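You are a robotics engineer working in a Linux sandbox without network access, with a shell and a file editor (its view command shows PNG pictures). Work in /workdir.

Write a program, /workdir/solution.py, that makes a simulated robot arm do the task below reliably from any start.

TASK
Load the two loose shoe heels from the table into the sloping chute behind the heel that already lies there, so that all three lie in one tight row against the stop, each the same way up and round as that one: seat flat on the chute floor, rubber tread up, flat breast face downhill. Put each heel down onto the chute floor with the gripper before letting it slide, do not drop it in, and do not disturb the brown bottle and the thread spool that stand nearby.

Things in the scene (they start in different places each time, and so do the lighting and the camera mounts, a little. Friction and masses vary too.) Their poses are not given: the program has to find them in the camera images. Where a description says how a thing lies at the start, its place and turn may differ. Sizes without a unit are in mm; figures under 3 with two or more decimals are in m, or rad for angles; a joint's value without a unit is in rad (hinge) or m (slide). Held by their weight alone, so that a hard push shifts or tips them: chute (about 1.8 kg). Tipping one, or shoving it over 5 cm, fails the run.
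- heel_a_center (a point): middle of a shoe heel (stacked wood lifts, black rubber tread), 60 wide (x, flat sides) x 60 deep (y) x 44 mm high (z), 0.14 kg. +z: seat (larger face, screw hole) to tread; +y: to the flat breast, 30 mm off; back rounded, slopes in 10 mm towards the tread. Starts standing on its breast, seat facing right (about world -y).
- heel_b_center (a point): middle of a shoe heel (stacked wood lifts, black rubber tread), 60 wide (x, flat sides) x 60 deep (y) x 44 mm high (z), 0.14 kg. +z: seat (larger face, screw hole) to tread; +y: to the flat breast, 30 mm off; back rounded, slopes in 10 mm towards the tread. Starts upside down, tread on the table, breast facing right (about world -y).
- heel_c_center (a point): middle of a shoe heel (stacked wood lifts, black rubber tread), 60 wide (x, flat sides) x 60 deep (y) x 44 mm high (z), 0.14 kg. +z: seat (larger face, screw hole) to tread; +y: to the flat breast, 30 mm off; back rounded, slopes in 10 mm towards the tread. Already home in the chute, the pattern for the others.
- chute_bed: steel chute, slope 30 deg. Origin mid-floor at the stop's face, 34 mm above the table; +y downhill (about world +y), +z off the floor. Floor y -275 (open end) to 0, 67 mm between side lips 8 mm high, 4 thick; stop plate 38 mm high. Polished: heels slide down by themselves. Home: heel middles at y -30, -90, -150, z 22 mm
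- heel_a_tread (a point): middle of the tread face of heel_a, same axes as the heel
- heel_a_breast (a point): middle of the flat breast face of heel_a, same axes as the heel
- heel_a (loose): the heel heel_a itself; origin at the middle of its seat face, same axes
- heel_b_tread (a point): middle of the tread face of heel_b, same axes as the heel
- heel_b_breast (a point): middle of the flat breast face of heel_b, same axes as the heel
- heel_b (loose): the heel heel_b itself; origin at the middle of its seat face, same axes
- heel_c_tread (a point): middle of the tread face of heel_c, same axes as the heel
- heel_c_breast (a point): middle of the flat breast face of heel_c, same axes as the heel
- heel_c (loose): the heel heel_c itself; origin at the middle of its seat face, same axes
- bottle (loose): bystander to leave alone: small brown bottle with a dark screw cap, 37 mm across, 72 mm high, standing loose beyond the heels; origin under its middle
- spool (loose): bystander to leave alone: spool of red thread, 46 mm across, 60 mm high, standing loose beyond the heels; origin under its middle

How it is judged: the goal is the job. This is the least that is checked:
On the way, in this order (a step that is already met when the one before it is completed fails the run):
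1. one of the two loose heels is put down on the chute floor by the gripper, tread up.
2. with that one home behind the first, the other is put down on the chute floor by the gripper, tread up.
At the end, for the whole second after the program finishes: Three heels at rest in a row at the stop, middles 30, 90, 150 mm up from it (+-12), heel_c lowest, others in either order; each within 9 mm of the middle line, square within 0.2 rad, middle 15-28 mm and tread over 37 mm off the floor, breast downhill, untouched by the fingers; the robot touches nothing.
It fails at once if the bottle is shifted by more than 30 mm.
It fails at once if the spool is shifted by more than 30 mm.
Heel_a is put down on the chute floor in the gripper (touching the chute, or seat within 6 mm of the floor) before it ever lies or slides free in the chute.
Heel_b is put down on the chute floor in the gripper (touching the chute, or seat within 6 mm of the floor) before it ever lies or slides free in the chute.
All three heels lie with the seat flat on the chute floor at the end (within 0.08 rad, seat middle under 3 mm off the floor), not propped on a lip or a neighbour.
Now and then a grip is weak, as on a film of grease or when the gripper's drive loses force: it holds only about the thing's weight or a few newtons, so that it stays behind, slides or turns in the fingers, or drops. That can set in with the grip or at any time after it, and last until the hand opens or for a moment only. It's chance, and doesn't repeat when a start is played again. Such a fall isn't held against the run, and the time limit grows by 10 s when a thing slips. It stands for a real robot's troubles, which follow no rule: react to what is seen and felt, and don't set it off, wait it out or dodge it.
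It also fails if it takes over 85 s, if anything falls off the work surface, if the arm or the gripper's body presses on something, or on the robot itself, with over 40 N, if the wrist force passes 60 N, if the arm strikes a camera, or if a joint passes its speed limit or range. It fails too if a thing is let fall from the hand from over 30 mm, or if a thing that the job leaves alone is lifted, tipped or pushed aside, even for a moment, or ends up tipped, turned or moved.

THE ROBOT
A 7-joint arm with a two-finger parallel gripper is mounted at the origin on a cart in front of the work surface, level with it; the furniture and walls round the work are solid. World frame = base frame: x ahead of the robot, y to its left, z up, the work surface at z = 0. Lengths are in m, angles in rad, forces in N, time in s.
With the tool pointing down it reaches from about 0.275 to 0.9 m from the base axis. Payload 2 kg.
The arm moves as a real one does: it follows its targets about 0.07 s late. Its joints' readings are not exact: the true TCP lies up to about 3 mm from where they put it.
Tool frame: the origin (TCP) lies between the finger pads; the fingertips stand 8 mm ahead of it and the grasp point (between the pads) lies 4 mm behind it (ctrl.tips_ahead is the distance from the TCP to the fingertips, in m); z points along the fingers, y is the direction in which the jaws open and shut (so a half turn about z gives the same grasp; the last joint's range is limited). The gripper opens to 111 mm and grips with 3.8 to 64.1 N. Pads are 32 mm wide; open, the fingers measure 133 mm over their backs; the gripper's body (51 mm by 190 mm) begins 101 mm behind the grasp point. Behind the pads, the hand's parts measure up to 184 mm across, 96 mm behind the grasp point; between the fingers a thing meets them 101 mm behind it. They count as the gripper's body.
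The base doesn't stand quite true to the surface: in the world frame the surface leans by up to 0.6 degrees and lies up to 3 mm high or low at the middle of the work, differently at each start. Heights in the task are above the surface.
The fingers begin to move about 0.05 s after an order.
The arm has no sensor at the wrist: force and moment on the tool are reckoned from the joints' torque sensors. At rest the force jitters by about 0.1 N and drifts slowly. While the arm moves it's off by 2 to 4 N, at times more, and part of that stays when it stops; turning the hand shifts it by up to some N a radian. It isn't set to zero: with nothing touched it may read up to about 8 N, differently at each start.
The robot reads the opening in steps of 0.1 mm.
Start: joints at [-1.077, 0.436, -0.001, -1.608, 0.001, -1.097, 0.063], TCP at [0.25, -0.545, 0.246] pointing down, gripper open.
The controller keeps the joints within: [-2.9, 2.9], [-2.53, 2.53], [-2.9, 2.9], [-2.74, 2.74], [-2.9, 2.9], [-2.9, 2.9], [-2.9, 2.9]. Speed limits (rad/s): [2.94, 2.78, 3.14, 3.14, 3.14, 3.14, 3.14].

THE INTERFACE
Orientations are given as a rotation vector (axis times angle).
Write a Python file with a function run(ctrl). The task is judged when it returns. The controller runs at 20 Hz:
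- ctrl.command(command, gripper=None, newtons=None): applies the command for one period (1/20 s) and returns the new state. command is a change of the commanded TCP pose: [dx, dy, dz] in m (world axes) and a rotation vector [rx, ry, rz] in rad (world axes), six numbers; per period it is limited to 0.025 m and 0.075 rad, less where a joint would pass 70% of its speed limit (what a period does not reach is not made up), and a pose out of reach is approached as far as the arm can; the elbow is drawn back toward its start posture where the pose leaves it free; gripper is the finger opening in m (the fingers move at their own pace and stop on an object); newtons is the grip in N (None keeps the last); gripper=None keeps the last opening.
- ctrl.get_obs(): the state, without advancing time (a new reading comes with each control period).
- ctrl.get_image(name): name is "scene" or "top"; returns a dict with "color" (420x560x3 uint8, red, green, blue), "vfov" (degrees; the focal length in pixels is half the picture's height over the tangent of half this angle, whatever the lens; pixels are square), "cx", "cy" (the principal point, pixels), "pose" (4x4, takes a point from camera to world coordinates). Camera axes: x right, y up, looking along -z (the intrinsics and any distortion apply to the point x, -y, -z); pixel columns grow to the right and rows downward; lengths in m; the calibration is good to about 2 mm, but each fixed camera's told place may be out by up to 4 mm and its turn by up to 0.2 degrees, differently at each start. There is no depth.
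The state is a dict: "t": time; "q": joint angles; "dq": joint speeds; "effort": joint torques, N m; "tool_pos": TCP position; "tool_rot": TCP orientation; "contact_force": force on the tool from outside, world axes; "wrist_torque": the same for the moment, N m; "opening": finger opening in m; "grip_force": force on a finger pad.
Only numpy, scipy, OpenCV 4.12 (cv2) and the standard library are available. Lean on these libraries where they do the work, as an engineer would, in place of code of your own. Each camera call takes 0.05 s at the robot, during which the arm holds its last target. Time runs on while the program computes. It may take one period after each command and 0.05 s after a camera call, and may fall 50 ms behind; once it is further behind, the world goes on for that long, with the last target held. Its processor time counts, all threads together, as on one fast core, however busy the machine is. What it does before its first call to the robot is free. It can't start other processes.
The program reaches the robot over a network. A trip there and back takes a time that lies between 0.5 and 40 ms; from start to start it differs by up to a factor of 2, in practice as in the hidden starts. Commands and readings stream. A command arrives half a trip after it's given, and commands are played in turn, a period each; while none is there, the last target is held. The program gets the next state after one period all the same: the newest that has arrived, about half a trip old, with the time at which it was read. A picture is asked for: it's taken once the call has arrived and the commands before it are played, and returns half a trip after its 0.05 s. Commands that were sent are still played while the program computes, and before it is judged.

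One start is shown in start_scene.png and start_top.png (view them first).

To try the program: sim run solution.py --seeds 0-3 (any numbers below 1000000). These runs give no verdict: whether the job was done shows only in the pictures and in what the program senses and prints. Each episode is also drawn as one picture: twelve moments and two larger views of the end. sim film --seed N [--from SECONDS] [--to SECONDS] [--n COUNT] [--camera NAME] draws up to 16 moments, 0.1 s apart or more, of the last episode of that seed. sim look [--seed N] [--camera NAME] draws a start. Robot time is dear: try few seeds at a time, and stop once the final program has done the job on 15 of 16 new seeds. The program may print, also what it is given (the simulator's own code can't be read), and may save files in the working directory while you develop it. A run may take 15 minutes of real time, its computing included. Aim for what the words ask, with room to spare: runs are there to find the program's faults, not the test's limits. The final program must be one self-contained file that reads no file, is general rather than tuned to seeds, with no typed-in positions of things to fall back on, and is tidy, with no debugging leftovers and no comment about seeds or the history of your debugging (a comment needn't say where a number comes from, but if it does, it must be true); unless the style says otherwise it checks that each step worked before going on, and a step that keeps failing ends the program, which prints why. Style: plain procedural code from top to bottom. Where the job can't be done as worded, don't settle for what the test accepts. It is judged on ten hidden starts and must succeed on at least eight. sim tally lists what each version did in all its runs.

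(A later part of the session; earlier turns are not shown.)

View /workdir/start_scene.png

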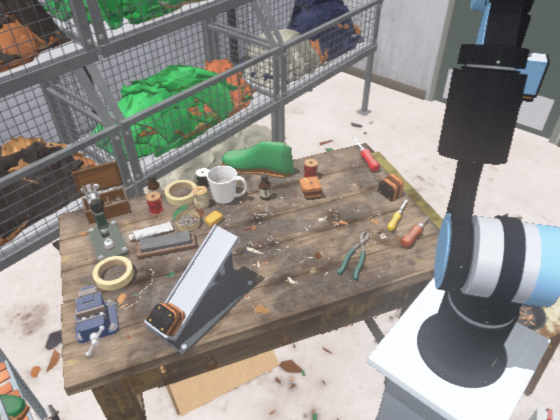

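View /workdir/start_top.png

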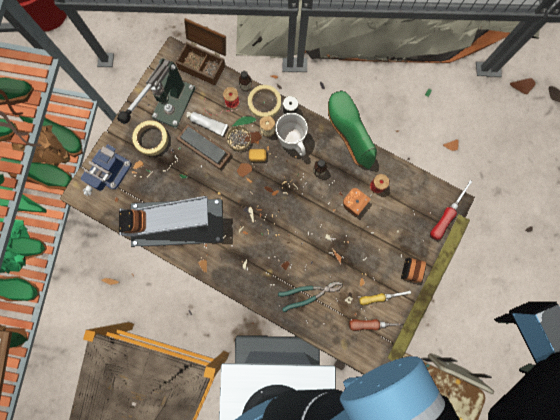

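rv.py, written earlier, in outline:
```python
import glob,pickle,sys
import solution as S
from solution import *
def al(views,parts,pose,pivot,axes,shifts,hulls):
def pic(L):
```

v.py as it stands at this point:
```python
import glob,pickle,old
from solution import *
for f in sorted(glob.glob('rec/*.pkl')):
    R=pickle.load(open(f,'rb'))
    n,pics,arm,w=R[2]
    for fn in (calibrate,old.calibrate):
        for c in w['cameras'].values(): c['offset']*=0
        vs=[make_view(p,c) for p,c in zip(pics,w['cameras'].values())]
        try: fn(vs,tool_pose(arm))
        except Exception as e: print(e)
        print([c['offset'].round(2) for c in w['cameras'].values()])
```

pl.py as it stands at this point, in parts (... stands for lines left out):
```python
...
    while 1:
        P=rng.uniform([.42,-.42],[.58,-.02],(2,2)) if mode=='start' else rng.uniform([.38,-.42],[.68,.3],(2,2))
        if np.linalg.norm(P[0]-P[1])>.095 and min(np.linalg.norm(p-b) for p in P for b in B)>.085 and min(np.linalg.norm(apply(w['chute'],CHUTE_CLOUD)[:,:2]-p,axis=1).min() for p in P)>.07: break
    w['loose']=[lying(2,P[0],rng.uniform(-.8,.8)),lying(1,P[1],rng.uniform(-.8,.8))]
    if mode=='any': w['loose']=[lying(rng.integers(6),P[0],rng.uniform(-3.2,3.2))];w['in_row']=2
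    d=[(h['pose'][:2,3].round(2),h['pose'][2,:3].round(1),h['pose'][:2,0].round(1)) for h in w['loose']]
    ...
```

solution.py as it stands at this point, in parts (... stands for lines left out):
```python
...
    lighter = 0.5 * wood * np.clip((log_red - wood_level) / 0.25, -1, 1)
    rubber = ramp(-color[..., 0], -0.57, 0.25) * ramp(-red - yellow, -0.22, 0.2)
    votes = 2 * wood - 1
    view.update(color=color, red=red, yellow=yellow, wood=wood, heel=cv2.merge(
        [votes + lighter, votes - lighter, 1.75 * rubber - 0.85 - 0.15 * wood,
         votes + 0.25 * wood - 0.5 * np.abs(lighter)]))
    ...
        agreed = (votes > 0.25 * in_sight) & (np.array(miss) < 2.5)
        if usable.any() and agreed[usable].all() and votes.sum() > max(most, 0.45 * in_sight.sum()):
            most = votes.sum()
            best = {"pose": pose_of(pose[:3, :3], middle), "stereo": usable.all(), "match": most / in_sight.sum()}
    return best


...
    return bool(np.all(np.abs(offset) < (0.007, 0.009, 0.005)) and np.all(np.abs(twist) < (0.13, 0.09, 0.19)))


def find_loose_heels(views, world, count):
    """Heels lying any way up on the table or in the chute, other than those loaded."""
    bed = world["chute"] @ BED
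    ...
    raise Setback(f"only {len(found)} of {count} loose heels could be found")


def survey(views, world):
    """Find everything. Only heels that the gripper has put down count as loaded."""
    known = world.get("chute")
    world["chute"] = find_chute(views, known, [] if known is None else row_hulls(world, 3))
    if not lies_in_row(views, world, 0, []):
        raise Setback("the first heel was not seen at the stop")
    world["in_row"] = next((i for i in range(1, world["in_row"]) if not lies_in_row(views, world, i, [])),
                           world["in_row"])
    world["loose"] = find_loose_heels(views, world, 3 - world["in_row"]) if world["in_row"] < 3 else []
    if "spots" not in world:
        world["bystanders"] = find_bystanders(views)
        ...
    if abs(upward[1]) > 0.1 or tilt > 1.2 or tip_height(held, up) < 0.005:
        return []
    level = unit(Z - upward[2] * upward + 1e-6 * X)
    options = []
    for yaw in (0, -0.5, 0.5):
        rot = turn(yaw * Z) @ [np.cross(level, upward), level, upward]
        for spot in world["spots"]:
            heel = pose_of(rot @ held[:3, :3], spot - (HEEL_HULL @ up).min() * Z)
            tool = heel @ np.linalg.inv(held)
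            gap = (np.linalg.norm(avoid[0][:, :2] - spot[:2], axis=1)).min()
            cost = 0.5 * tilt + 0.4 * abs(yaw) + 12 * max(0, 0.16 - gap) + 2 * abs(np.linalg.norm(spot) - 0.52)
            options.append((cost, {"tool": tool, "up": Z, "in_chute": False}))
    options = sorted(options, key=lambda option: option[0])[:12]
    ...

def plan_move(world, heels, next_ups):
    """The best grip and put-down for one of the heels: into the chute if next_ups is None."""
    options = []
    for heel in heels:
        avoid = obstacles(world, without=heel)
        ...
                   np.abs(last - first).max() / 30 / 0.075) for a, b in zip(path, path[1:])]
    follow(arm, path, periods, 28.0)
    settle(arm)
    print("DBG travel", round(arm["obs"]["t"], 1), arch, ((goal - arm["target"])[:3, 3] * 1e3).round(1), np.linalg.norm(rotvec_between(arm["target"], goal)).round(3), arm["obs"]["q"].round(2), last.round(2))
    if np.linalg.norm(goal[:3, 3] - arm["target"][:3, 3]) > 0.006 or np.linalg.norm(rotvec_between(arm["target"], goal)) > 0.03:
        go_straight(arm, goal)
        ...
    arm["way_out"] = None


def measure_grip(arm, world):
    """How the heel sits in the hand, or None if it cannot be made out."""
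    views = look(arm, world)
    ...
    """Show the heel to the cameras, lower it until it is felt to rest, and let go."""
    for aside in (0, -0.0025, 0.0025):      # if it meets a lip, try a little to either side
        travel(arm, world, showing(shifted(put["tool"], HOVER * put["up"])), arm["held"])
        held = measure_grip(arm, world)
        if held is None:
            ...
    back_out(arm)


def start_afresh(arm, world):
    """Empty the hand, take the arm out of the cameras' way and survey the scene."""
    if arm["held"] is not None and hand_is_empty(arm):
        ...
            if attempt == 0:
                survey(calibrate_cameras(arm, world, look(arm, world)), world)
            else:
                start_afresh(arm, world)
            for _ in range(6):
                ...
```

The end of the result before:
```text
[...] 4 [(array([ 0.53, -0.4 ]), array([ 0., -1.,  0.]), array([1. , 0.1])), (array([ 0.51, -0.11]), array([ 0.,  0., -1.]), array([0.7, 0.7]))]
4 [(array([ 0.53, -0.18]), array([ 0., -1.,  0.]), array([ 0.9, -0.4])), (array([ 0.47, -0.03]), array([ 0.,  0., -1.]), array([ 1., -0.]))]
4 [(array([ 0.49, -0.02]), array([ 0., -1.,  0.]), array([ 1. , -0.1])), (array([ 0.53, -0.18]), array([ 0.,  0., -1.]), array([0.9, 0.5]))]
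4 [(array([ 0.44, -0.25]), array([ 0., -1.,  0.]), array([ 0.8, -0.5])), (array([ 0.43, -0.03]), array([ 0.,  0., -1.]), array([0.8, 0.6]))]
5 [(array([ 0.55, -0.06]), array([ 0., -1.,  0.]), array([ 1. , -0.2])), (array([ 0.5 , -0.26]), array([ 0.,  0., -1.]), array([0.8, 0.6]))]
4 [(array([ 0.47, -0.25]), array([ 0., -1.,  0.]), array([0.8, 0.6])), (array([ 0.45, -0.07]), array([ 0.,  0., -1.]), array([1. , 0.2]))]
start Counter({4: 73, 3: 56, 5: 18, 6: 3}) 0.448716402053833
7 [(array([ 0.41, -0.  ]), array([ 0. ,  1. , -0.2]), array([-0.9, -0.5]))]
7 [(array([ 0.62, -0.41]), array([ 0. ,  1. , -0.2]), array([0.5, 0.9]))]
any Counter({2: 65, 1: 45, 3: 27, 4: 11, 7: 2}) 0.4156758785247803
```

```bash
cd /workdir; sed -i 's/rng.uniform(-.8,.8)/rng.uniform(-1.05,.15)/g; s/for mode in (.start.,.any.)/for mode in ("start",)/; s/n>3)/n>4)/' pl.py; OMP_NUM_THREADS=1 python3 pl.py
sed -i 's/TOUCHLOOK = True/TOUCHLOOK = False/' hook.txt
cat > inj.txt <<'E'
_cmd = command
_F = {"n": 0, "k": 0, "was": False, "mode": None}
def command(arm, pose):
    holding = arm["held"] is not None
    if holding and not _F["was"]: _F["n"] += 1; _F["k"] = 0
    _F["was"] = holding; _F["k"] += 1
    if _F["mode"] is None:
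        _F["mode"] = MODES[int(abs(_REC[0][1][1]["pose"][0, 3]) * 1e6 + abs(_REC[0][1][0]["pose"][0, 3]) * 1e6)]
    n, k, dur, op = _F["mode"]
    keep = arm["opening"]
    if holding and _F["n"] == n and k <= _F["k"] < k + dur:
        arm["opening"] = op; print("INJECT", round(arm["obs"]["t"], 1), arm["obs"]["tool_pos"].round(2))
    _cmd(arm, pose); arm["opening"] = keep
MODES = {424015: (1, 42, 6, .07), 414079: (1, 72, 6, .07), 414028: (2, 35, 6, .07), 417352: (1, 66, 1, .0605)}
E
mv rec/* rec_old; cat solution.py hook.txt inj.txt > dev.py; sim run dev.py --seeds 0-3 | grep -v -e 'DBG travel' -e bottle -e spool -e panel -e calib | uniq -w 12
```

```text
5 [(array([ 0.45, -0.26]), array([ 0., -1.,  0.]), array([ 0.9, -0.3])), (array([ 0.54, -0.24]), array([ 0.,  0., -1.]), array([ 0.6, -0.8]))]
5 [(array([ 0.43, -0.19]), array([ 0., -1.,  0.]), array([ 0.9, -0.3])), (array([ 0.54, -0.1 ]), array([ 0.,  0., -1.]), array([ 0.6, -0.8]))]
5 [(array([ 0.51, -0.28]), array([ 0., -1.,  0.]), array([ 0.5, -0.9])), (array([ 0.49, -0.18]), array([ 0.,  0., -1.]), array([ 0.8, -0.6]))]
5 [(array([ 0.48, -0.38]), array([ 0., -1.,  0.]), array([1. , 0.1])), (array([ 0.45, -0.03]), array([ 0.,  0., -1.]), array([ 0.5, -0.9]))]
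5 [(array([ 0.52, -0.34]), array([ 0., -1.,  0.]), array([ 0.6, -0.8])), (array([ 0.48, -0.05]), array([ 0.,  0., -1.]), array([ 1., -0.]))]
5 [(array([ 0.55, -0.06]), array([ 0., -1.,  0.]), array([ 0.8, -0.6])), (array([ 0.5 , -0.26]), array([ 0.,  0., -1.]), array([1. , 0.1]))]
start Counter({3: 137, 4: 7, 5: 6}) 0.35701608657836914
seed 0: ran (22.58 s, 2.46 s of it while the program computed)
  peaks (forces smoothed over 0.04 s; joint_speed as a share of its limit): {'wrist_N': 4.09, 'joint_speed': 0.69}
  printed:
    DBG row 0 [-0.2  0.6  1.2] [-0.005 -0.015 -0.007] 0.67378896 True
    DBG plan 2.6 [ 0.451 -0.269  0.032] [ 0. -1.  0.] 24.0 [0.547 0.26  0.119] 36.0
    DBG grip 7.5 0.05978 44.851773086027634 [-0.6 -0.4 -0.9]
    INJECT 9.6 [0.52 0.12 0.26]
    At 10.2 s: the heel slipped out of the fingers.
    At 14.2 s: the first heel was not seen at the stop.
    At 16.4 s: the first heel was not seen at the stop.
    At 18.7 s: the first heel was not seen at the stop.
    At 20.7 s: the first heel was not seen at the stop.
    Giving up: the first heel was not seen at the stop.
    REC rec/r424015.pkl
seed 1: ran (70.06 s, 3.82 s of it while the program computed)
  peaks (forces smoothed over 0.04 s; joint_speed as a share of its limit): {'wrist_N': 26.09, 'joint_speed': 0.6}
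  printed:
    DBG row 0 [-1.  -1.6  2.1] [ 0.006 -0.007  0.021] 0.71880025 True
    DBG plan 2.6 [ 0.481 -0.299  0.032] [-0.12 -0.99  0.09] 25.0 [0.573 0.295 0.114] 31.0
    DBG grip 7.7 0.060634 44.504083300344064 [-0.5 -0.3 -0.8]
    DBG held 11.2 [-2.3 -2.6  6.9] [-0.    -0.135 -0.   ] 0.7283239 45.07563326507807
    INJECT 11.5 [0.57 0.33 0.17]
    At 12.2 s: the hand ran into something.
    DBG row 0 [-0.8 -1.4  0.5] [-0.02  -0.002  0.008] 0.6751682 True
    DBG plan 17.4 [ 0.46  -0.114  0.024] [ 0.  0. -1.] 32.0 [ 0.49  -0.116  0.03 ] 58.0
    DBG grip 21.7 0.059902 44.88084317184985 [-0.  -2.6  0.9]
    DBG held 24.9 [ 1.1 -2.7  2.1] [ 0.    -0.005  0.   ] 0.90497065 44.87728219013661
    DBG touch 28.3 3.9 [ 0.2 -0.7  0. ] [ 0.3 -0.1 -0.1 -0.   0.   0.1  1.6  7.1] 6.3
    DBG stands [0.2 1.4 0.5] [0.    0.    0.015] 0.8963708
    DBG plan 30.2 [ 0.45  -0.268  0.033] [-0. -1.  0.] 16.0 [0.578 0.296 0.115] 44.0
    DBG grip 35.2 0.05978 44.91608521901071 [-0.4 -0.5 -0.1]
    DBG held 38.3 [0.6 2.3 1.5] [-0.     0.025 -0.   ] 0.7811345 44.90992662962526
    At 39.0 s: the hand ran into something.
    DBG touch 47.2 26.8 [ 0. -0.  0.] [-0.1 -0.   0.   0.   0.1  0.   0.3 24.9] 23.0
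    DBG row 0 [-0.9 -1.7  0.8] [-0.019 -0.001  0.008] 0.6820675 True
    DBG plan 50.8 [ 0.403 -0.201  0.03 ] [ 0.97 -0.05  0.24] 42.0 [ 0.45  -0.267  0.029] 47.0
    At 54.2 s: the hand ran into something.
    DBG row 0 [-1.1 -1.9  1.1] [-0.021 -0.006  0.011] 0.6896511 True
    DBG plan 57.7 [0.581 0.302 0.106] [-0.01  1.   -0.04] 26.0 [ 0.45  -0.272  0.03 ] 67.0
    DBG grip 63.7 0.059902 45.84383479378744 [-0.6 -0.3  0.1]
    DBG held 67.8 [-0.4  2.1  2.2] [ 0.     0.007 -0.   ] 0.7202207 44.877821026655056
    At 68.8 s: the hand ran into something.
    Giving up: the hand ran into something.
    REC rec/r414079.pkl
seed 2: ran (67.6 s, 2.62 s of it while the program computed)
  peaks (forces smoothed over 0.04 s; joint_speed as a share of its limit): {'wrist_N': 8.78, 'joint_speed': 0.69}
  printed:
    DBG row 0 [-0.4 -0.3  1.2] [-0.01  -0.014  0.012] 0.65467167 True
    DBG plan 2.6 [ 0.537 -0.107  0.031] [ 0. -1.  0.] 24.0 [0.572 0.219 0.116] 36.0
    DBG grip 7.6 0.05978 45.002387766726315 [-0.4 -0.7 -0.8]
    DBG held 10.4 [ 0.  -1.8  3. ] [-0.    -0.022  0.   ] 0.6901866 45.001124606933445
    DBG touch 13.5 0.6 [-0.   0.1 -0.1] [ 0.   0.1 -0.  -0.   0.1 -0.   0.2  3. ] 5.1
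    DBG row 1 [0.8 0.  0.8] [-0.004 -0.012  0.007] 0.6813647 True
    DBG plan 15.9 [ 0.456 -0.3    0.021] [ 0.  0. -1.] 32.0 [ 0.45  -0.276  0.031] 58.0
    DBG grip 21.1 0.059902 44.91633029887453 [ 0.2 -0.5  0.9]
    INJECT 22.8 [ 0.45 -0.29  0.09]
    At 23.6 s: the heel slipped out of the fingers.
    DBG row 0 [ 0.2 -1.   1. ] [-0.021 -0.018  0.014] 0.62543744 True
    DBG plan 26.6 [ 0.412 -0.21   0.022] [ 0.  0. -1.] 0.0 [ 0.45  -0.27   0.021] 0.0
    DBG grip 30.6 0.05978 44.937706714335945 [-0.1 -0.8  0.5]
    DBG held 33.4 [3.  1.7 2.7] [-0.    -0.002 -0.   ] 0.944818 44.937334069272765
    DBG touch 39.9 -3.8 [ 0. -0.  0.] [ 0.5  0.  -0.1 -0.1 -0.  -0.1  0.1  7.1] 1.5
    DBG stands [-3.2  1.5  3.9] [-0.    -0.    -0.017] 0.91782886
    DBG plan 42.6 [ 0.447 -0.269  0.022] [-0. -0. -1.] 32.0 [ 0.45  -0.276  0.031] 58.0
    DBG grip 45.2 0.059902 44.92012027243618 [-1.  -0.9 -1.5]
    DBG held 49.1 [-5.3  2.   2.9] [ 0.     0.023 -0.   ] 0.8189391 44.919615049730055
    DBG touch 52.0 -0.8 [ 0. -0.  0.] [ 0.2  0.   0.1  0.2 -0.  -0.1 -0.3  2.4] 5.3
    DBG stands [0.2 0.3 1.2] [-0.     0.     0.005] 0.8646859
    DBG plan 53.9 [ 0.45  -0.269  0.029] [-0. -1.  0.] 16.0 [0.563 0.168 0.145] 44.0
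    DBG grip 57.4 0.05978 44.95301833609119 [-0.7 -1.5 -0.2]
    DBG held 60.7 [2.4 1.6 2.7] [-0.     0.013  0.   ] 0.705264 44.9525378330145
    DBG touch 64.1 -0.1 [ 0. -0.  0.] [ 0.1  0.1 -0.2 -0.2 -0.1 -0.1  1.7  2.9] 3.1
    DBG row 1 [0.9 0.4 0.4] [0.025 0.005 0.019] 0.62203 True
    Three heels lie in the row after 66.1 s.
    REC rec/r414028.pkl
seed 3: ran (43.45 s, 1.48 s of it while the program computed)
  peaks (forces smoothed over 0.04 s; joint_speed as a share of its limit): {'wrist_N': 4.74, 'joint_speed': 0.6}
  printed:
    DBG row 0 [ 0.  -0.6  2.2] [-0.005 -0.039 -0.   ] 0.6906076 True
    DBG plan 2.6 [ 0.536 -0.332  0.029] [ 0. -1.  0.] 24.0 [0.573 0.287 0.113] 36.0
    DBG grip 7.2 0.05978 44.9411543905353 [-0.7 -0.6 -1. ]
    INJECT 10.5 [0.57 0.32 0.17]
    DBG held 10.8 [-3.9 -3.4  7.1] [-0.     0.009  0.   ] 0.7099145 44.9964947020635
    DBG touch 13.8 1.4 [ 0. -0.  0.] [-0.1 -0.1 -0.   0.1  0.3 -0.1  0.1  3.2] 4.9
    DBG row 1 [1.  0.5 0.6] [-0.018 -0.023 -0.045] 0.6732058 True
    DBG plan 16.4 [ 0.491 -0.031  0.02 ] [ 0.  0. -1.] 32.0 [ 0.45  -0.276  0.029] 58.0
    DBG grip 21.9 0.05978 44.990381392417476 [-0.2 -0.4 -0.1]
    DBG held 24.9 [-3.3  5.4  4.8] [ 0.     0.063 -0.   ] 0.78430915 44.999630246311426
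    DBG touch 27.6 3.3 [ 0.4 -0.3  0. ] [ 0.  -0.   0.  -0.  -0.2 -0.1  0.2  3.1] 3.3
    DBG stands [ 2.5 -0.5 -2.8] [-0.     0.    -0.021] 0.82574135
    DBG plan 29.4 [ 0.453 -0.271  0.028] [-0. -1. -0.] 16.0 [0.575 0.236 0.142] 44.0
    DBG grip 32.9 0.05978 44.92572469054721 [-0.8 -1.6 -0.4]
    DBG held 36.2 [-0.2  2.8  9.9] [-0.    -0.197  0.   ] 0.7013094 45.00111555273179
    DBG touch 39.7 0.9 [ 0. -0.  0.] [-0.1 -0.   0.   0.1  0.2  0.   0.2  4.3] 3.5
    DBG row 1 [1.3 0.1 0.6] [-0.026 -0.046 -0.02 ] 0.64062095 True
    Three heels lie in the row after 42.0 s.
    REC rec/r417352.pkl
seed 0 drawn, picture: /workdir/pics/film_35_0.png
seed 1 drawn, picture: /workdir/pics/film_35_1.png
seed 2 drawn, picture: /workdir/pics/film_35_2.png
seed 3 drawn, picture: /workdir/pics/film_35_3.png
4 run
```

```bash
cd /workdir; cat > v.py <<'E'
from rv import *
out=[]
for f,ks in (('424015',(2,)),('414079',(3,7,8)),('414028',(4,))):
    R=pickle.load(open(f'rec/r{f}.pkl','rb'));print([r[0][:7] for r in R])
    for k in ks:
        out.append(np.hstack([cv2.resize(R[k][1][0]['color'][130:330,110:460,::-1],None,fx=2.2,fy=2.2,interpolation=2),cv2.resize(R[k][1][1]['color'][140:340,110:460,::-1],None,fx=2.2,fy=2.2,interpolation=2)]))
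cv2.imwrite('pics/z.png',np.vstack(out))
E
python3 v.py
```

View /workdir/pics/z.png

View /workdir/pics/film_35_1.png

```text
['run', 'calibra', 'start_a', 'start_a', 'start_a', 'start_a']
['run', 'calibra', 'measure', 'start_a', 'measure', 'check_p', 'measure', 'start_a', 'start_a', 'measure']
['run', 'calibra', 'measure', 'check_p', 'start_a', 'measure', 'check_p', 'measure', 'check_p', 'measure', 'check_p']
```

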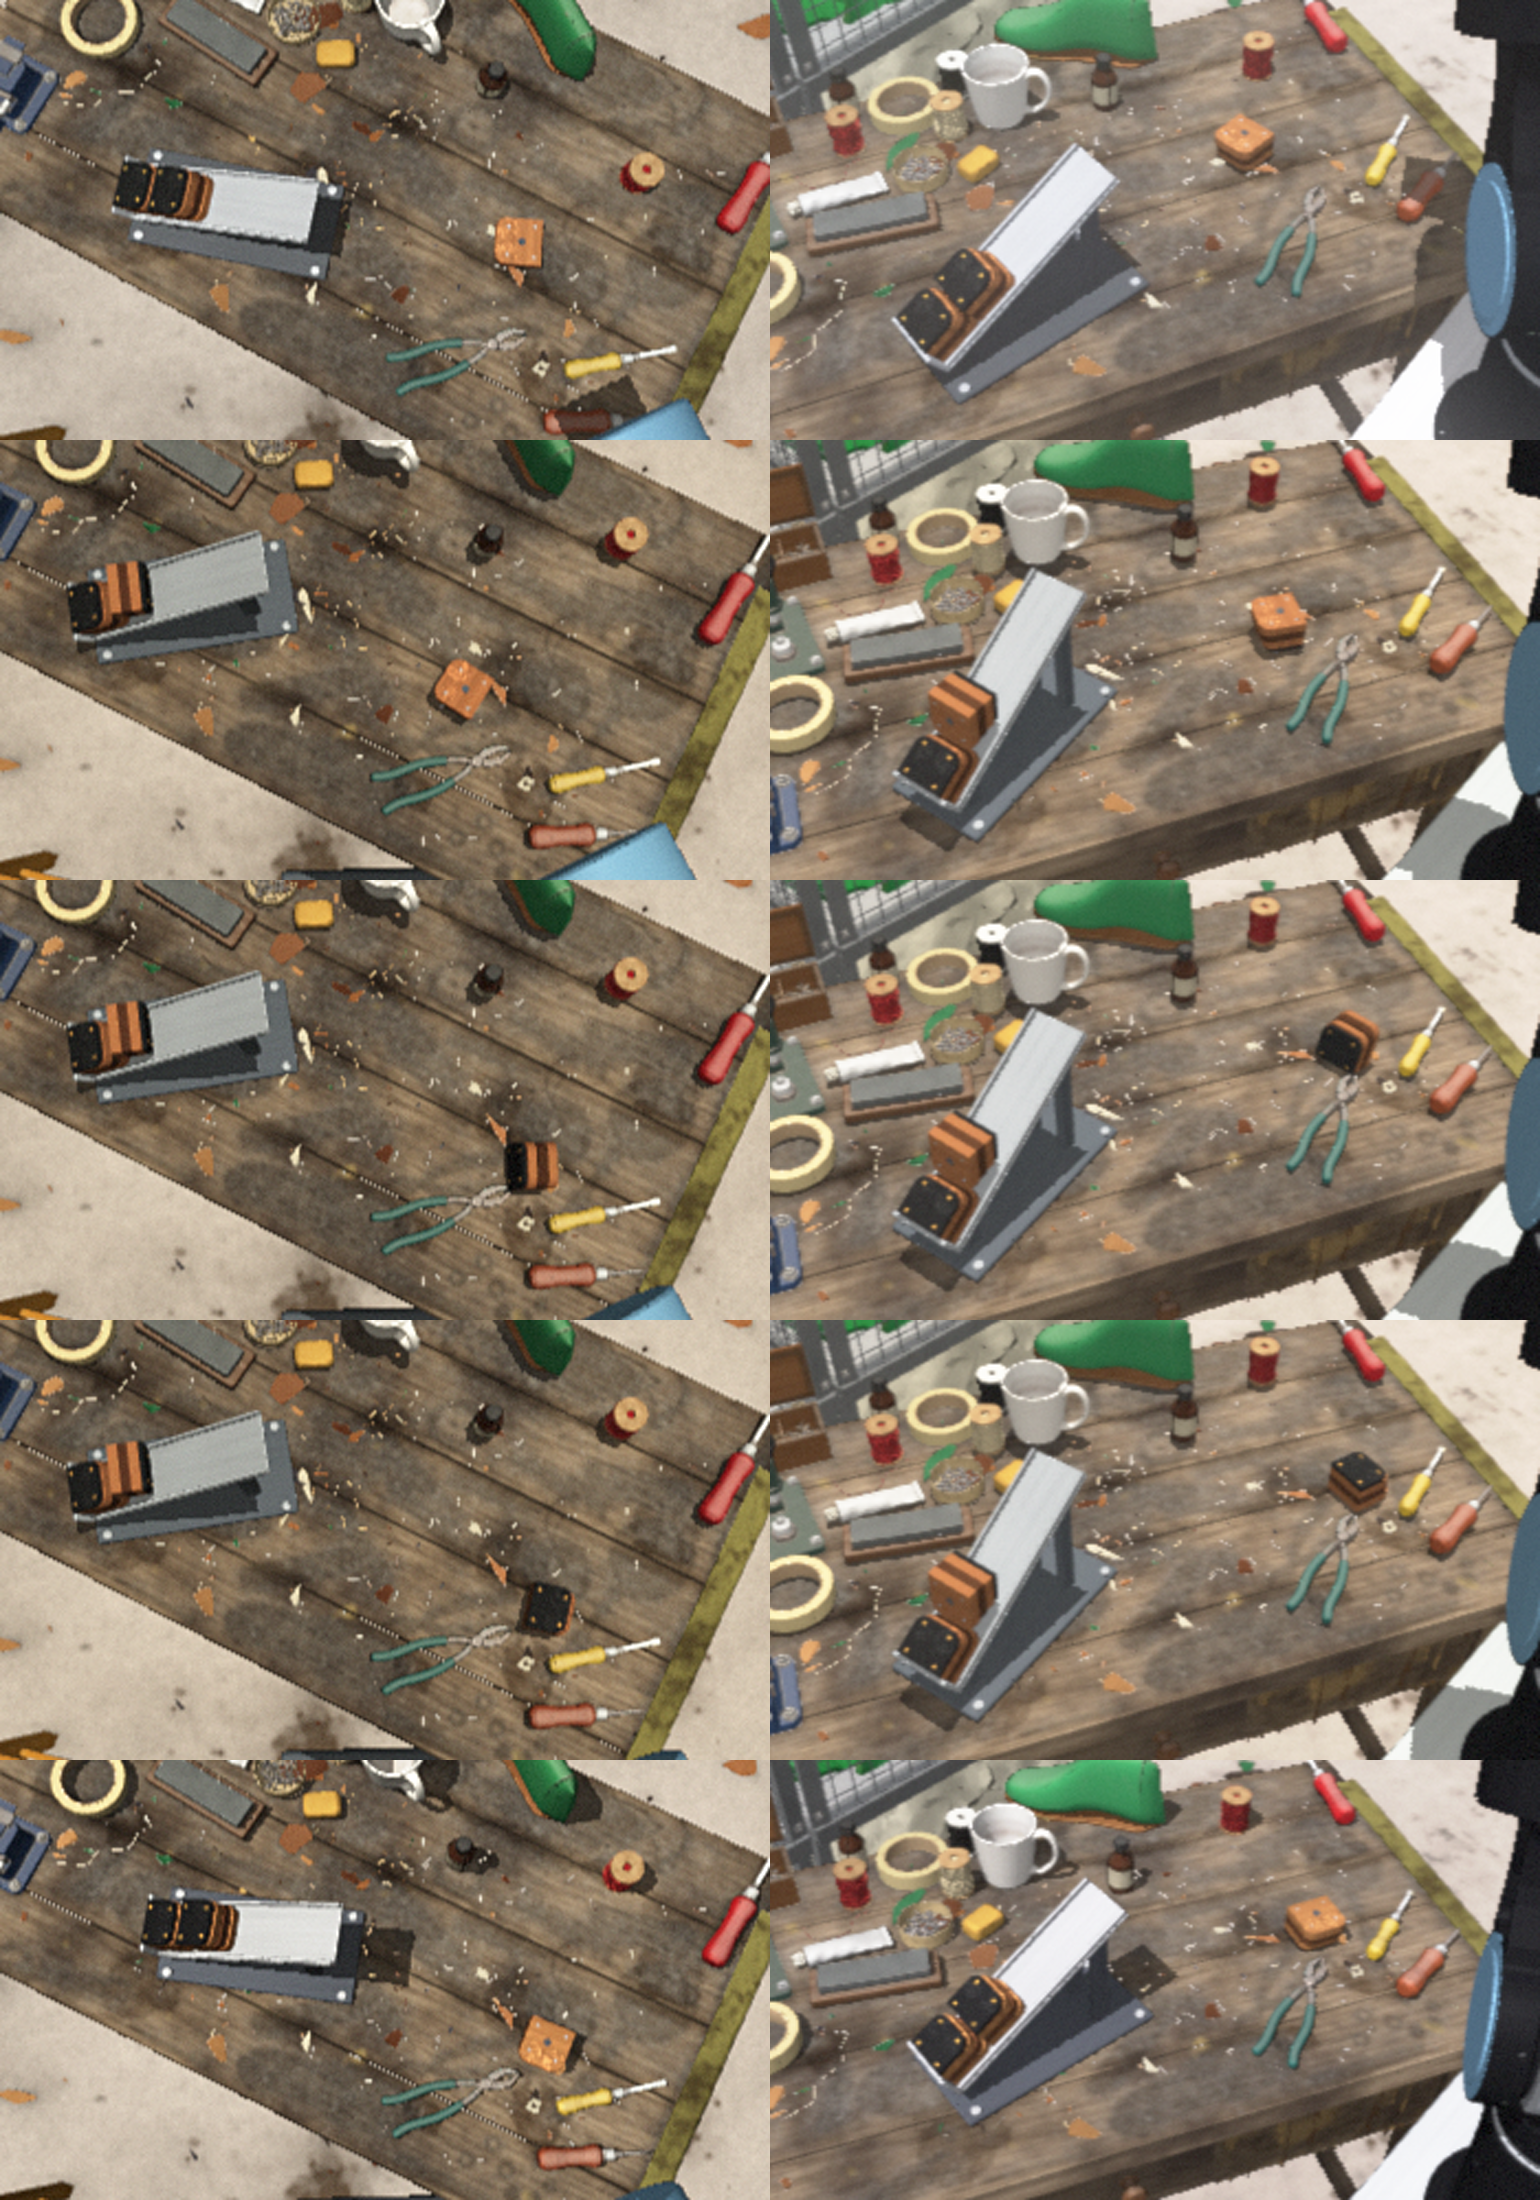

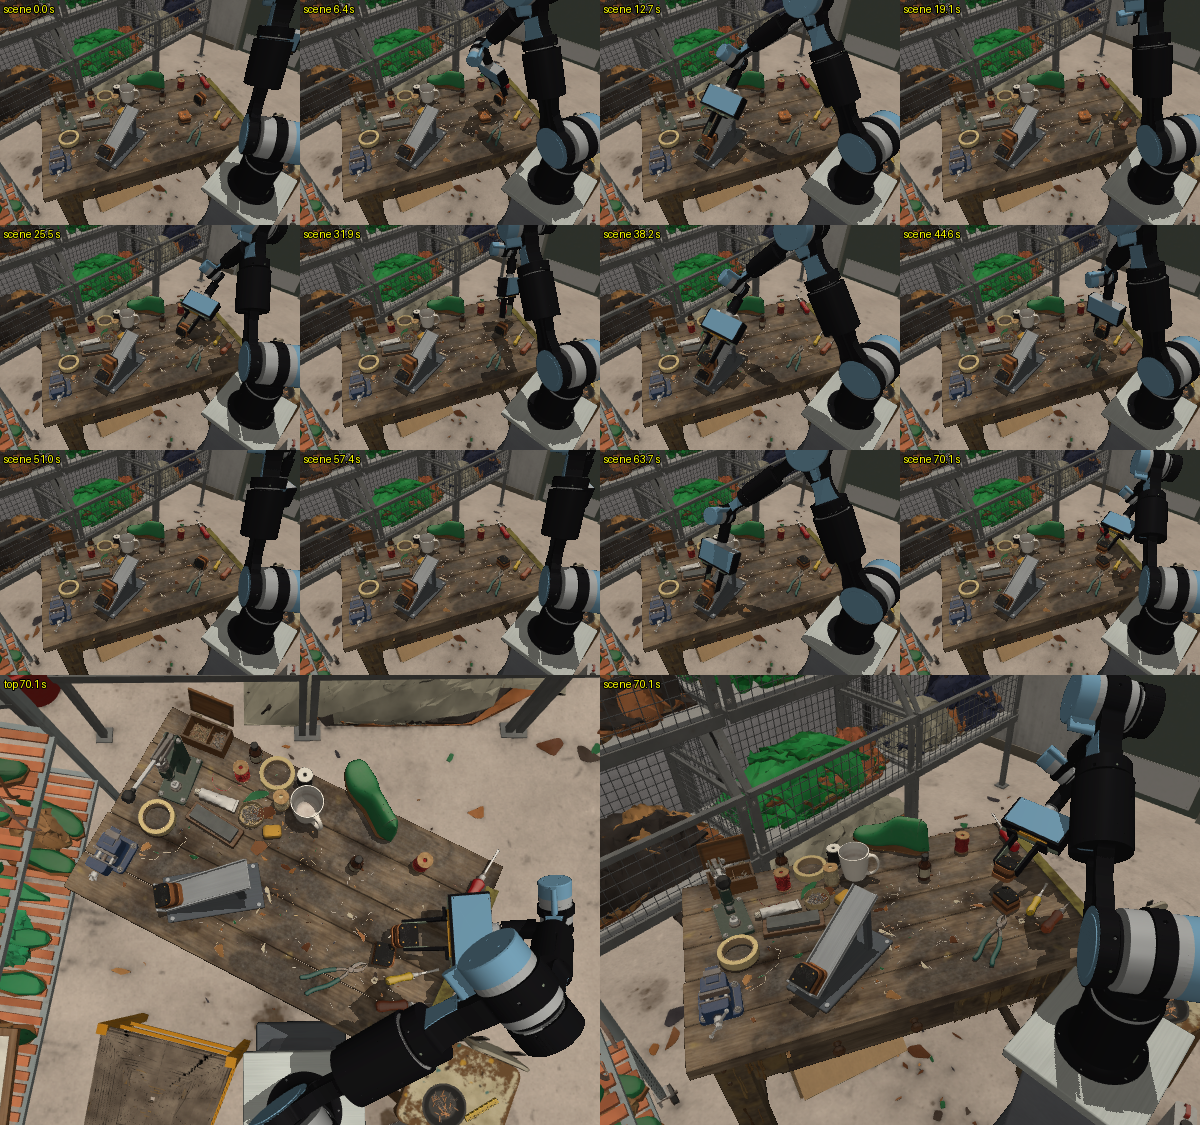

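```bash
cd /workdir; python3 - <<'E'
s=open('solution.py').read()
a=s.index('def find_loose_heels');b=s.index('def survey')
s=s[:a]+'''def likely_places(views, cells, known, cover):
    """(score, point) wherever wood and rubber show in both cameras, or in one if the other's view is covered."""
    whole = np.zeros(2, int), np.array(views[0]["wood"].shape[::-1])
    woods, amounts = [], []
    for view in views:
        new, hidden = uncovered(view, whole, known), 1 - uncovered(view, whole, cover)
        woods.append(sample(view, cv2.blur(view["wood"] * new, (19, 19)), cells))
        amounts.append(woods[-1] + sample(view, cv2.blur(0.5 * view["rubber"] * new + 0.35 * hidden, (19, 19)), cells))
    score = np.minimum(*amounts) + 0.5 * np.maximum(*woods)
    peaks = (score == cv2.dilate(score, np.ones((11, 11)))) & (score > 0.5) & (np.maximum(*woods) > 0.2)
    return zip(score[peaks], cells[peaks])


def find_loose_heels(views, world, count):
    """Heels lying any way up on the table or in the chute, other than those loaded."""
    bed = world["chute"] @ BED
    on_bed = apply(bed, grid(np.arange(-0.02, 0.021, 0.005), np.arange(-0.28, -0.06, 0.005), 0.026))
    on_table = grid(np.arange(0.2, 0.88, 0.005), np.arange(-0.6, 0.65, 0.005), 0.026)
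    hulls = row_hulls(world, world["in_row"])
    candidates = [(score, point, support, cover)
                  for support, cells, cover in ((bed, on_bed, []), (np.eye(4), on_table, [apply(bed, BED_HULL)]))
                  for score, point in likely_places(views, cells, hulls, cover)]
    fits = []
    for _, point, support, cover in sorted(candidates, key=lambda c: -c[0])[:count + 5]:
        rots = [support[:3, :3] @ turn(a * Z) @ rest for rest in RESTS for a in FULL_TURN]
        heel = fit_heel(views, point, rots, [support[:3, 2]], hulls + cover, span=7, tries=5)
        print("DBG cand", round(_, 2), point.round(2), not cover, heel and (heel["pose"][:3, 3].round(3), heel["pose"][2, :3].round(1), heel["match"], heel["votes"]))
        if heel is not None:
            leaning = fit_heel(views, heel["pose"][:3, 3], [heel["pose"][:3, :3]], np.eye(3), hulls + cover, span=1, tries=1)
            if leaning: print("DBG lean", np.linalg.norm(rotvec_between(heel["pose"], leaning["pose"])), leaning["votes"] / heel["votes"])
            if leaning and leaning["votes"] > 1.06 * heel["votes"]:
                heel = leaning
            fits.append(dict(heel, up=support[:3, 2], in_chute=not cover))
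    found, taken = [], [place_in_row(world, i)[:3, 3] for i in range(world["in_row"])]
    for heel in sorted(fits, key=lambda fit: -fit["votes"]):
        if np.linalg.norm(heel["pose"][:3, 3] - taken, axis=1).min() > 0.04:
            found.append(heel)
            taken.append(heel["pose"][:3, 3])
    if len(found) < count:
        raise Setback(f"only {len(found)} of {count} loose heels could be found")
    return found[:count]


'''+s[b:]
s=s.replace('''best = {"pose": pose_of(pose[:3, :3], middle), "stereo": usable.all(), "match": most / in_sight.sum()}''','''best = {"pose": pose_of(pose[:3, :3], middle), "stereo": usable.all(),
                    "votes": most, "match": most / in_sight.sum()}''')
s=s.replace("wood=wood, heel=","wood=wood, rubber=rubber, heel=")
s=s.replace('''    if not lies_in_row(views, world, 0, []):
        raise Setback("the first heel was not seen at the stop")
    world["in_row"] = next((i for i in range(1, world["in_row"]) if not lies_in_row(views, world, i, [])),
                           world["in_row"])
''','''    if known is None and not lies_in_row(views, world, 0, []):
        raise Setback("the first heel was not seen at the stop")
    for index in range(1, world["in_row"]):
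        # A fallen heel may lie behind this one and hide part of it.
        if not lies_in_row(views, world, index, row_hulls(world, 3)[index + 2:]):
            world["in_row"] = index
            break
''')
s=s.replace('''known = world.get("chute")''','''known = world["chute"] if "spots" in world else None''')
s=s.replace('''+ 12 * max(0, 0.16 - gap) + 2 * abs(np.linalg.norm(spot) - 0.52)''','''+ 12 * max(0, 0.14 - gap) + 2 * np.linalg.norm(spot - middle)''').replace('''    options = []
    for yaw in (0, -0.5, 0.5):''','''    middle, options = world["spots"].mean(0), []
    for yaw in (0, -0.5, 0.5):''')
open('solution.py','w').write(s)
E
cat > g5.py <<'E'
from rv import *
import time
out=[]
for f,ks in (('424015',(2,)),('414079',(3,7,8)),('414028',(4,))):
    for k,n,vs,arm,w in replay(f'rec/r{f}.pkl',('start_afresh',)):
        if k in ks:
            print(f,k);t=time.time()
            try: survey(vs,w);m=plan_next(w);print('PLAN',m['heel']['pose'][:3,3],m['put']['in_chute'],m['put']['tool'][:3,3])
            except Setback as e: print(e)
            print(time.time()-t)
last.clear()
for k,n,vs,arm,w in replay('rec/r417352.pkl',('measure_grip',)):
    last.clear();measure_grip(arm,w);out.append(pic(max(last,key=lambda l:l[0])))
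cv2.imwrite('pics/z.png',np.vstack(out))
E
export OMP_NUM_THREADS=1; python3 g5.py;  cp pics/z.png pics/z2.png; python3 off.py | grep -e cand -e lean -e '^[0-9]' | cut -c1-160
```

View /workdir/pics/z2.png

```text
424015 2
DBG cand 1.38 [ 0.5  -0.17  0.03] False (array([ 0.497, -0.164,  0.024]), array([ 0.,  0., -1.]), np.float32(0.9026385), np.float32(899.60486))
DBG lean 0.05673954698724579 0.9964561
DBG cand 0.99 [0.57 0.25 0.03] False (array([0.542, 0.241, 0.026]), array([ 0., -1.,  0.]), np.float32(0.6343506), np.float32(201.6673))
DBG lean 0.0952906747593535 1.0543858
DBG cand 0.91 [0.54 0.25 0.11] True (array([0.546, 0.265, 0.103]), array([ 0. , -0.5,  0.9]), np.float32(0.62685966), np.float32(897.78107))
DBG lean 0.017190854123519058 1.020198
DBG cand 0.8 [0.75 0.08 0.03] False None
DBG cand 0.63 [ 0.83 -0.19  0.03] False (array([ 0.835, -0.2  ,  0.025]), array([0., 0., 1.]), np.float32(0.45618472), np.float32(382.85883))
DBG lean 0.1574359321852407 1.145661
DBG cand 0.5 [ 0.26 -0.22  0.03] False None
PLAN [0.546 0.265 0.103] True [0.547 0.261 0.119]
1.5716912746429443
414079 3
DBG cand 1.35 [ 0.46 -0.11  0.03] False (array([ 0.46 , -0.114,  0.024]), array([ 0.,  0., -1.]), np.float32(0.9356254), np.float32(957.28784))
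DBG lean 0.0688747704290436 0.99215186
DBG cand 1.0 [0.59 0.3  0.1 ] True (array([0.584, 0.293, 0.105]), array([0. , 1. , 0.3]), np.float32(0.7246227), np.float32(902.06335))
DBG lean 0.3198767679412469 1.326866
DBG cand 0.89 [0.61 0.3  0.03] False (array([0.56 , 0.297, 0.026]), array([-1.,  0.,  0.]), np.float32(0.59793156), np.float32(202.44063))
DBG cand 0.75 [0.75 0.08 0.03] False None
DBG cand 0.72 [ 0.79 -0.2   0.03] False None
DBG cand 0.61 [0.2  0.01 0.03] False None
DBG cand 0.53 [0.72 0.64 0.03] False None
PLAN [0.581 0.302 0.106] False [ 0.49  -0.312  0.03 ]
1.9245245456695557
414079 7
DBG cand 1.13 [ 0.41 -0.22  0.03] False (array([ 0.406, -0.209,  0.03 ]), array([1., 0., 0.]), np.float32(0.8722483), np.float32(836.0311))
DBG lean 0.2431517382172434 0.98626786
DBG cand 1.0 [0.59 0.3  0.1 ] True (array([0.584, 0.293, 0.105]), array([0. , 1. , 0.3]), np.float32(0.7233778), np.float32(901.4441))
DBG lean 0.31901141425495144 1.3224305
DBG cand 0.89 [0.61 0.3  0.03] False (array([0.56 , 0.298, 0.026]), array([-1.,  0.,  0.]), np.float32(0.5948477), np.float32(200.52762))
DBG cand 0.75 [0.75 0.08 0.03] False None
DBG cand 0.72 [ 0.78 -0.21  0.03] False None
DBG cand 0.6 [0.2  0.01 0.03] False None
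DBG cand 0.53 [0.72 0.64 0.03] False None
PLAN [0.581 0.302 0.106] False [ 0.489 -0.032  0.03 ]
1.6920433044433594
414079 8
DBG cand 0.99 [0.59 0.3  0.1 ] True (array([0.584, 0.293, 0.106]), array([0. , 1. , 0.3]), np.float32(0.72439563), np.float32(903.1188))
DBG lean 0.31784732701218515 1.3228275
DBG cand 0.89 [0.61 0.3  0.03] False (array([0.56 , 0.299, 0.026]), array([-1.,  0.,  0.]), np.float32(0.59288335), np.float32(197.38503))
DBG cand 0.78 [ 0.4  -0.22  0.03] False (array([ 0.403, -0.228,  0.024]), array([0., 0., 1.]), np.float32(0.61662674), np.float32(627.68005))
DBG lean 0.10042418278901967 0.98865616
DBG cand 0.75 [0.75 0.08 0.03] False None
DBG cand 0.72 [ 0.78 -0.21  0.03] False None
DBG cand 0.58 [0.2  0.01 0.03] False None
DBG cand 0.53 [0.72 0.64 0.03] False None
PLAN [0.581 0.302 0.106] False [ 0.49  -0.032  0.03 ]
1.6972126960754395
414028 4
DBG row 1 [ 1.8 -0.4  0.4] [-0.019 -0.035  0.007] 0.63591236 True
DBG cand 1.39 [ 0.42 -0.21  0.03] False (array([ 0.412, -0.21 ,  0.022]), array([ 0.,  0., -1.]), np.float32(0.9388207), np.float32(941.7733))
DBG lean 0.058162131976369304 0.99755317
DBG cand 0.84 [0.75 0.09 0.03] False None
DBG cand 0.65 [ 0.81 -0.2   0.03] False (array([ 0.828, -0.205,  0.028]), array([0., 0., 1.]), np.float32(0.45752275), np.float32(375.44855))
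DBG lean 0.06889356721635399 1.0185812
PLAN [ 0.412 -0.21   0.022] False [ 0.49  -0.15   0.021]
1.3464462757110596
DBG held 10.8 [-3.9 -3.4  7.1] [-0.     0.009  0.   ] 0.7099145 44.9964947020635
    [0.76 0.67] [0.68 0.74] [-0.8  1.7  0.3  3.8]
DBG held 24.9 [-3.3  5.4  4.8] [ 0.     0.063 -0.   ] 0.78430915 44.999630246311426
    [0.96 0.67] [0.86 1.  ] [-1.8  2.3  0.   1.6]
DBG held 36.2 [-0.2  2.8  9.9] [-0.    -0.197  0.   ] 0.7013094 45.00111555273179
    [0.69 0.71] [0.69 0.77] [-2.8  1.4 -1.4  4.1]
DBG cand 1.37 [ 0.49 -0.17  0.03] False (array([ 0.496, -0.169,  0.016]), array([ 0.,  0., -1.]), np.float32(0.90311563), np.float32(902.43567))
DBG lean 0.053399781136130586 0.9954576
DBG cand 1.18 [ 0.45 -0.27  0.03] False (array([ 0.45 , -0.275,  0.024]), array([ 0., -1.,  0.]), np.float32(0.9263859), np.float32(861.4771))
DBG lean 0.005213943126764829 0.9998773
DBG cand 0.83 [0.75 0.08 0.03] False None
DBG cand 0.62 [ 0.82 -0.19  0.03] False (array([ 0.839, -0.204,  0.018]), array([0., 0., 1.]), np.float32(0.45360115), np.float32(378.9722))
DBG lean 0.16698996237964672 1.1474862
0 [(array([ 0.,  0., -1.]), 0.9), (array([ 0., -1.,  0.]), 0.93)] 31 24.0 True 1.31 0.04
DBG cand 1.36 [ 0.46 -0.11  0.03] False (array([ 0.457, -0.11 ,  0.024]), array([ 0.,  0., -1.]), np.float32(0.93403757), np.float32(960.08813))
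DBG lean 0.08038849308142423 0.9843302
DBG cand 1.19 [ 0.48 -0.3   0.03] False (array([ 0.479, -0.296,  0.032]), array([ 0., -1.,  0.]), np.float32(0.91034335), np.float32(867.77496))
DBG lean 0.14372155582732238 0.9716361
DBG cand 0.77 [0.75 0.08 0.03] False None
DBG cand 0.72 [ 0.79 -0.2   0.03] False None
DBG cand 0.58 [0.2  0.01 0.03] False None
DBG cand 0.55 [0.71 0.64 0.03] False None
1 [(array([ 0.,  0., -1.]), 0.93), (array([ 0., -1.,  0.]), 0.91)] 41 24.0 True 1.56 0.05
DBG cand 1.32 [ 0.46 -0.3   0.03] False (array([ 0.459, -0.304,  0.005]), array([ 0.,  0., -1.]), np.float32(0.9092512), np.float32(879.0747))
DBG lean 0.0528924310928175 0.99231875
DBG cand 1.17 [ 0.54 -0.11  0.03] False (array([ 0.541, -0.109,  0.017]), array([ 0., -1.,  0.]), np.float32(0.90087), np.float32(787.166))
DBG lean 0.01563880736189498 1.0034506
DBG cand 0.82 [0.75 0.09 0.03] False None
DBG cand 0.62 [ 0.81 -0.19  0.03] False (array([ 0.833, -0.211,  0.011]), array([0., 0., 1.]), np.float32(0.45395607), np.float32(373.68237))
DBG lean 0.12467040895572677 1.082942
2 [(array([ 0.,  0., -1.]), 0.91), (array([ 0., -1.,  0.]), 0.9)] 30 24.0 True 1.31 0.04
DBG cand 1.35 [ 0.49 -0.03  0.03] False (array([ 0.493, -0.035,  0.019]), array([ 0.,  0., -1.]), np.float32(0.89653474), np.float32(917.31323))
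DBG lean 0.04075844451740673 1.0008718
DBG cand 1.11 [ 0.54 -0.33  0.03] False (array([ 0.538, -0.337,  0.029]), array([ 0., -1.,  0.]), np.float32(0.9131485), np.float32(728.20184))
DBG lean 0.023622281706698146 0.99659026
DBG cand 0.85 [0.74 0.08 0.03] False None
DBG cand 0.64 [ 0.8  -0.21  0.03] False None
DBG cand 0.64 [0.21 0.06 0.03] False None
DBG cand 0.63 [ 0.25 -0.18  0.03] False None
DBG cand 0.6 [0.2  0.01 0.03] False None
3 [(array([ 0.,  0., -1.]), 0.9), (array([ 0., -1.,  0.]), 0.91)] 34 24.0 True 1.8 0.04
DBG cand 1.29 [ 0.44 -0.4   0.03] False (array([ 0.436, -0.397,  0.034]), array([ 0.,  0., -1.]), np.float32(0.81499344), np.float32(796.7407))
DBG lean 0.09139448714485886 0.93952894
DBG cand 1.17 [ 0.56 -0.09  0.03] False (array([ 0.558, -0.083,  0.038]), array([ 0., -1.,  0.]), np.float32(0.89628357), np.float32(791.8964))
DBG lean 0.006802695320496243 0.9970571
DBG cand 0.67 [0.71 0.11 0.03] False None
DBG cand 0.65 [ 0.8  -0.2   0.03] False None
DBG cand 0.62 [0.72 0.64 0.03] False None
4 [(array([ 0.,  0., -1.]), 0.81), (array([ 0., -1.,  0.]), 0.9)] 39 24.0 True 1.26 0.04
DBG cand 1.34 [ 0.53 -0.32  0.03] False (array([ 0.529, -0.32 ,  0.022]), array([ 0.,  0., -1.]), np.float32(0.82679486), np.float32(774.7684))
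DBG lean 0.052745304405955075 0.993404
DBG cand 1.18 [ 0.52 -0.22  0.03] False (array([ 0.522, -0.217,  0.033]), array([ 0., -1.,  0.]), np.float32(0.9004622), np.float32(770.4566))
DBG lean 0.028927032807885254 1.001002
DBG cand 0.68 [ 0.8  -0.2   0.03] False None
DBG cand 0.67 [0.72 0.11 0.03] False None
DBG cand 0.57 [0.72 0.64 0.03] False None
DBG cand 0.55 [0.2  0.02 0.03] False None
DBG cand 0.53 [ 0.26 -0.21  0.03] False None
5 [(array([ 0.,  0., -1.]), 0.83), (array([ 0., -1.,  0.]), 0.9)] 33 24.0 True 1.49 0.04
DBG cand 1.36 [ 0.48 -0.05  0.03] False (array([ 0.48 , -0.052,  0.026]), array([ 0.,  0., -1.]), np.float32(0.89887214), np.float32(896.3623))
DBG lean 0.04565216289228525 0.99620193
DBG cand 1.16 [ 0.47 -0.36  0.03] False (array([ 0.472, -0.351,  0.035]), array([ 0., -1.,  0.]), np.float32(0.8695206), np.float32(784.9827))
DBG lean 0.022313733924009645 0.9962501
DBG cand 0.72 [0.75 0.09 0.03] False None
DBG cand 0.66 [ 0.81 -0.2   0.03] False None
DBG cand 0.65 [0.72 0.65 0.03] False None
6 [(array([ 0.,  0., -1.]), 0.9), (array([ 0., -1.,  0.]), 0.87)] 44 24.0 True 1.29 0.04
DBG cand 1.33 [ 0.48 -0.31  0.03] False (array([ 0.482, -0.313,  0.013]), array([ 0.,  0., -1.]), np.float32(0.8165087), np.float32(796.37775))
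DBG lean 0.07020299648393814 0.97929704
DBG cand 1.13 [ 0.52 -0.11  0.03] False (array([ 0.52 , -0.115,  0.024]), array([ 0., -1.,  0.]), np.float32(0.90704966), np.float32(736.82666))
DBG lean 0.09374888445792033 0.98040104
DBG cand 0.73 [0.72 0.11 0.03] False None
7 [(array([ 0.,  0., -1.]), 0.82), (array([ 0., -1.,  0.]), 0.91)] 40 24.0 True 1.12 0.04
DBG cand 1.23 [ 0.48 -0.12  0.03] False (array([ 0.486, -0.123,  0.027]), array([ 0.,  0., -1.]), np.float32(0.8094669), np.float32(801.0865))
DBG lean 0.06953421653000187 0.9783868
DBG cand 1.18 [ 0.5  -0.34  0.03] False (array([ 0.497, -0.329,  0.037]), array([ 0., -1.,  0.]), np.float32(0.82432854), np.float32(730.76886))
DBG lean 0.03671218764706624 0.9968462
DBG cand 0.67 [ 0.79 -0.21  0.03] False None
DBG cand 0.64 [0.72 0.11 0.03] False None
DBG cand 0.63 [ 0.26 -0.21  0.03] False None
DBG cand 0.53 [0.71 0.64 0.03] False None
8 [(array([ 0.,  0., -1.]), 0.81), (array([ 0., -1.,  0.]), 0.82)] 45 24.0 True 1.22 0.04
DBG cand 1.35 [ 0.49 -0.14  0.03] False (array([ 0.496, -0.142,  0.014]), array([ 0.,  0., -1.]), np.float32(0.90029925), np.float32(885.5979))
DBG lean 0.04058237634458674 0.99954075
DBG cand 1.18 [ 0.45 -0.26  0.03] False (array([ 0.451, -0.26 ,  0.024]), array([ 0., -1.,  0.]), np.float32(0.93565685), np.float32(835.57825))
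DBG lean 0.06248655454937324 0.99513155
DBG cand 0.72 [0.72 0.11 0.03] False None
DBG cand 0.67 [ 0.8  -0.2   0.03] False None
DBG cand 0.59 [0.2  0.02 0.03] False None
DBG cand 0.53 [0.72 0.64 0.03] False None
9 [(array([ 0.,  0., -1.]), 0.9), (array([ 0., -1.,  0.]), 0.94)] 33 24.0 True 1.38 0.04
DBG cand 1.34 [ 0.48 -0.12  0.03] False (array([ 0.478, -0.121,  0.024]), array([ 0.,  0., -1.]), np.float32(0.92986864), np.float32(912.87573))
DBG lean 0.03875136648429354 0.9973704
DBG cand 1.17 [ 0.56 -0.27  0.03] False (array([ 0.555, -0.267,  0.032]), array([ 0., -1.,  0.]), np.float32(0.9154025), np.float32(801.451))
DBG lean 0.0681654301640956 0.9904595
DBG cand 0.66 [ 0.79 -0.21  0.03] False None
DBG cand 0.65 [0.74 0.09 0.03] False None
10 [(array([ 0.,  0., -1.]), 0.93), (array([ 0., -1.,  0.]), 0.92)] 41 24.0 True 1.26 0.04
DBG cand 1.37 [ 0.54 -0.14  0.03] False (array([ 0.541, -0.14 ,  0.021]), array([ 0.,  0., -1.]), np.float32(0.93556315), np.float32(895.32654))
DBG lean 0.023854803728339116 0.9982743
DBG cand 1.19 [ 0.47 -0.34  0.03] False (array([ 0.473, -0.344,  0.028]), array([ 0., -1.,  0.]), np.float32(0.96018076), np.float32(782.26117))
DBG lean 0.04266776430794766 0.9993864
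DBG cand 0.96 [0.74 0.09 0.03] False None
DBG cand 0.66 [ 0.8  -0.2   0.03] False None
DBG cand 0.62 [0.2  0.06 0.03] False None
DBG cand 0.56 [0.71 0.64 0.03] False None
11 [(array([ 0.,  0., -1.]), 0.94), (array([ 0., -1.,  0.]), 0.96)] 37 24.0 True 1.42 0.04
```

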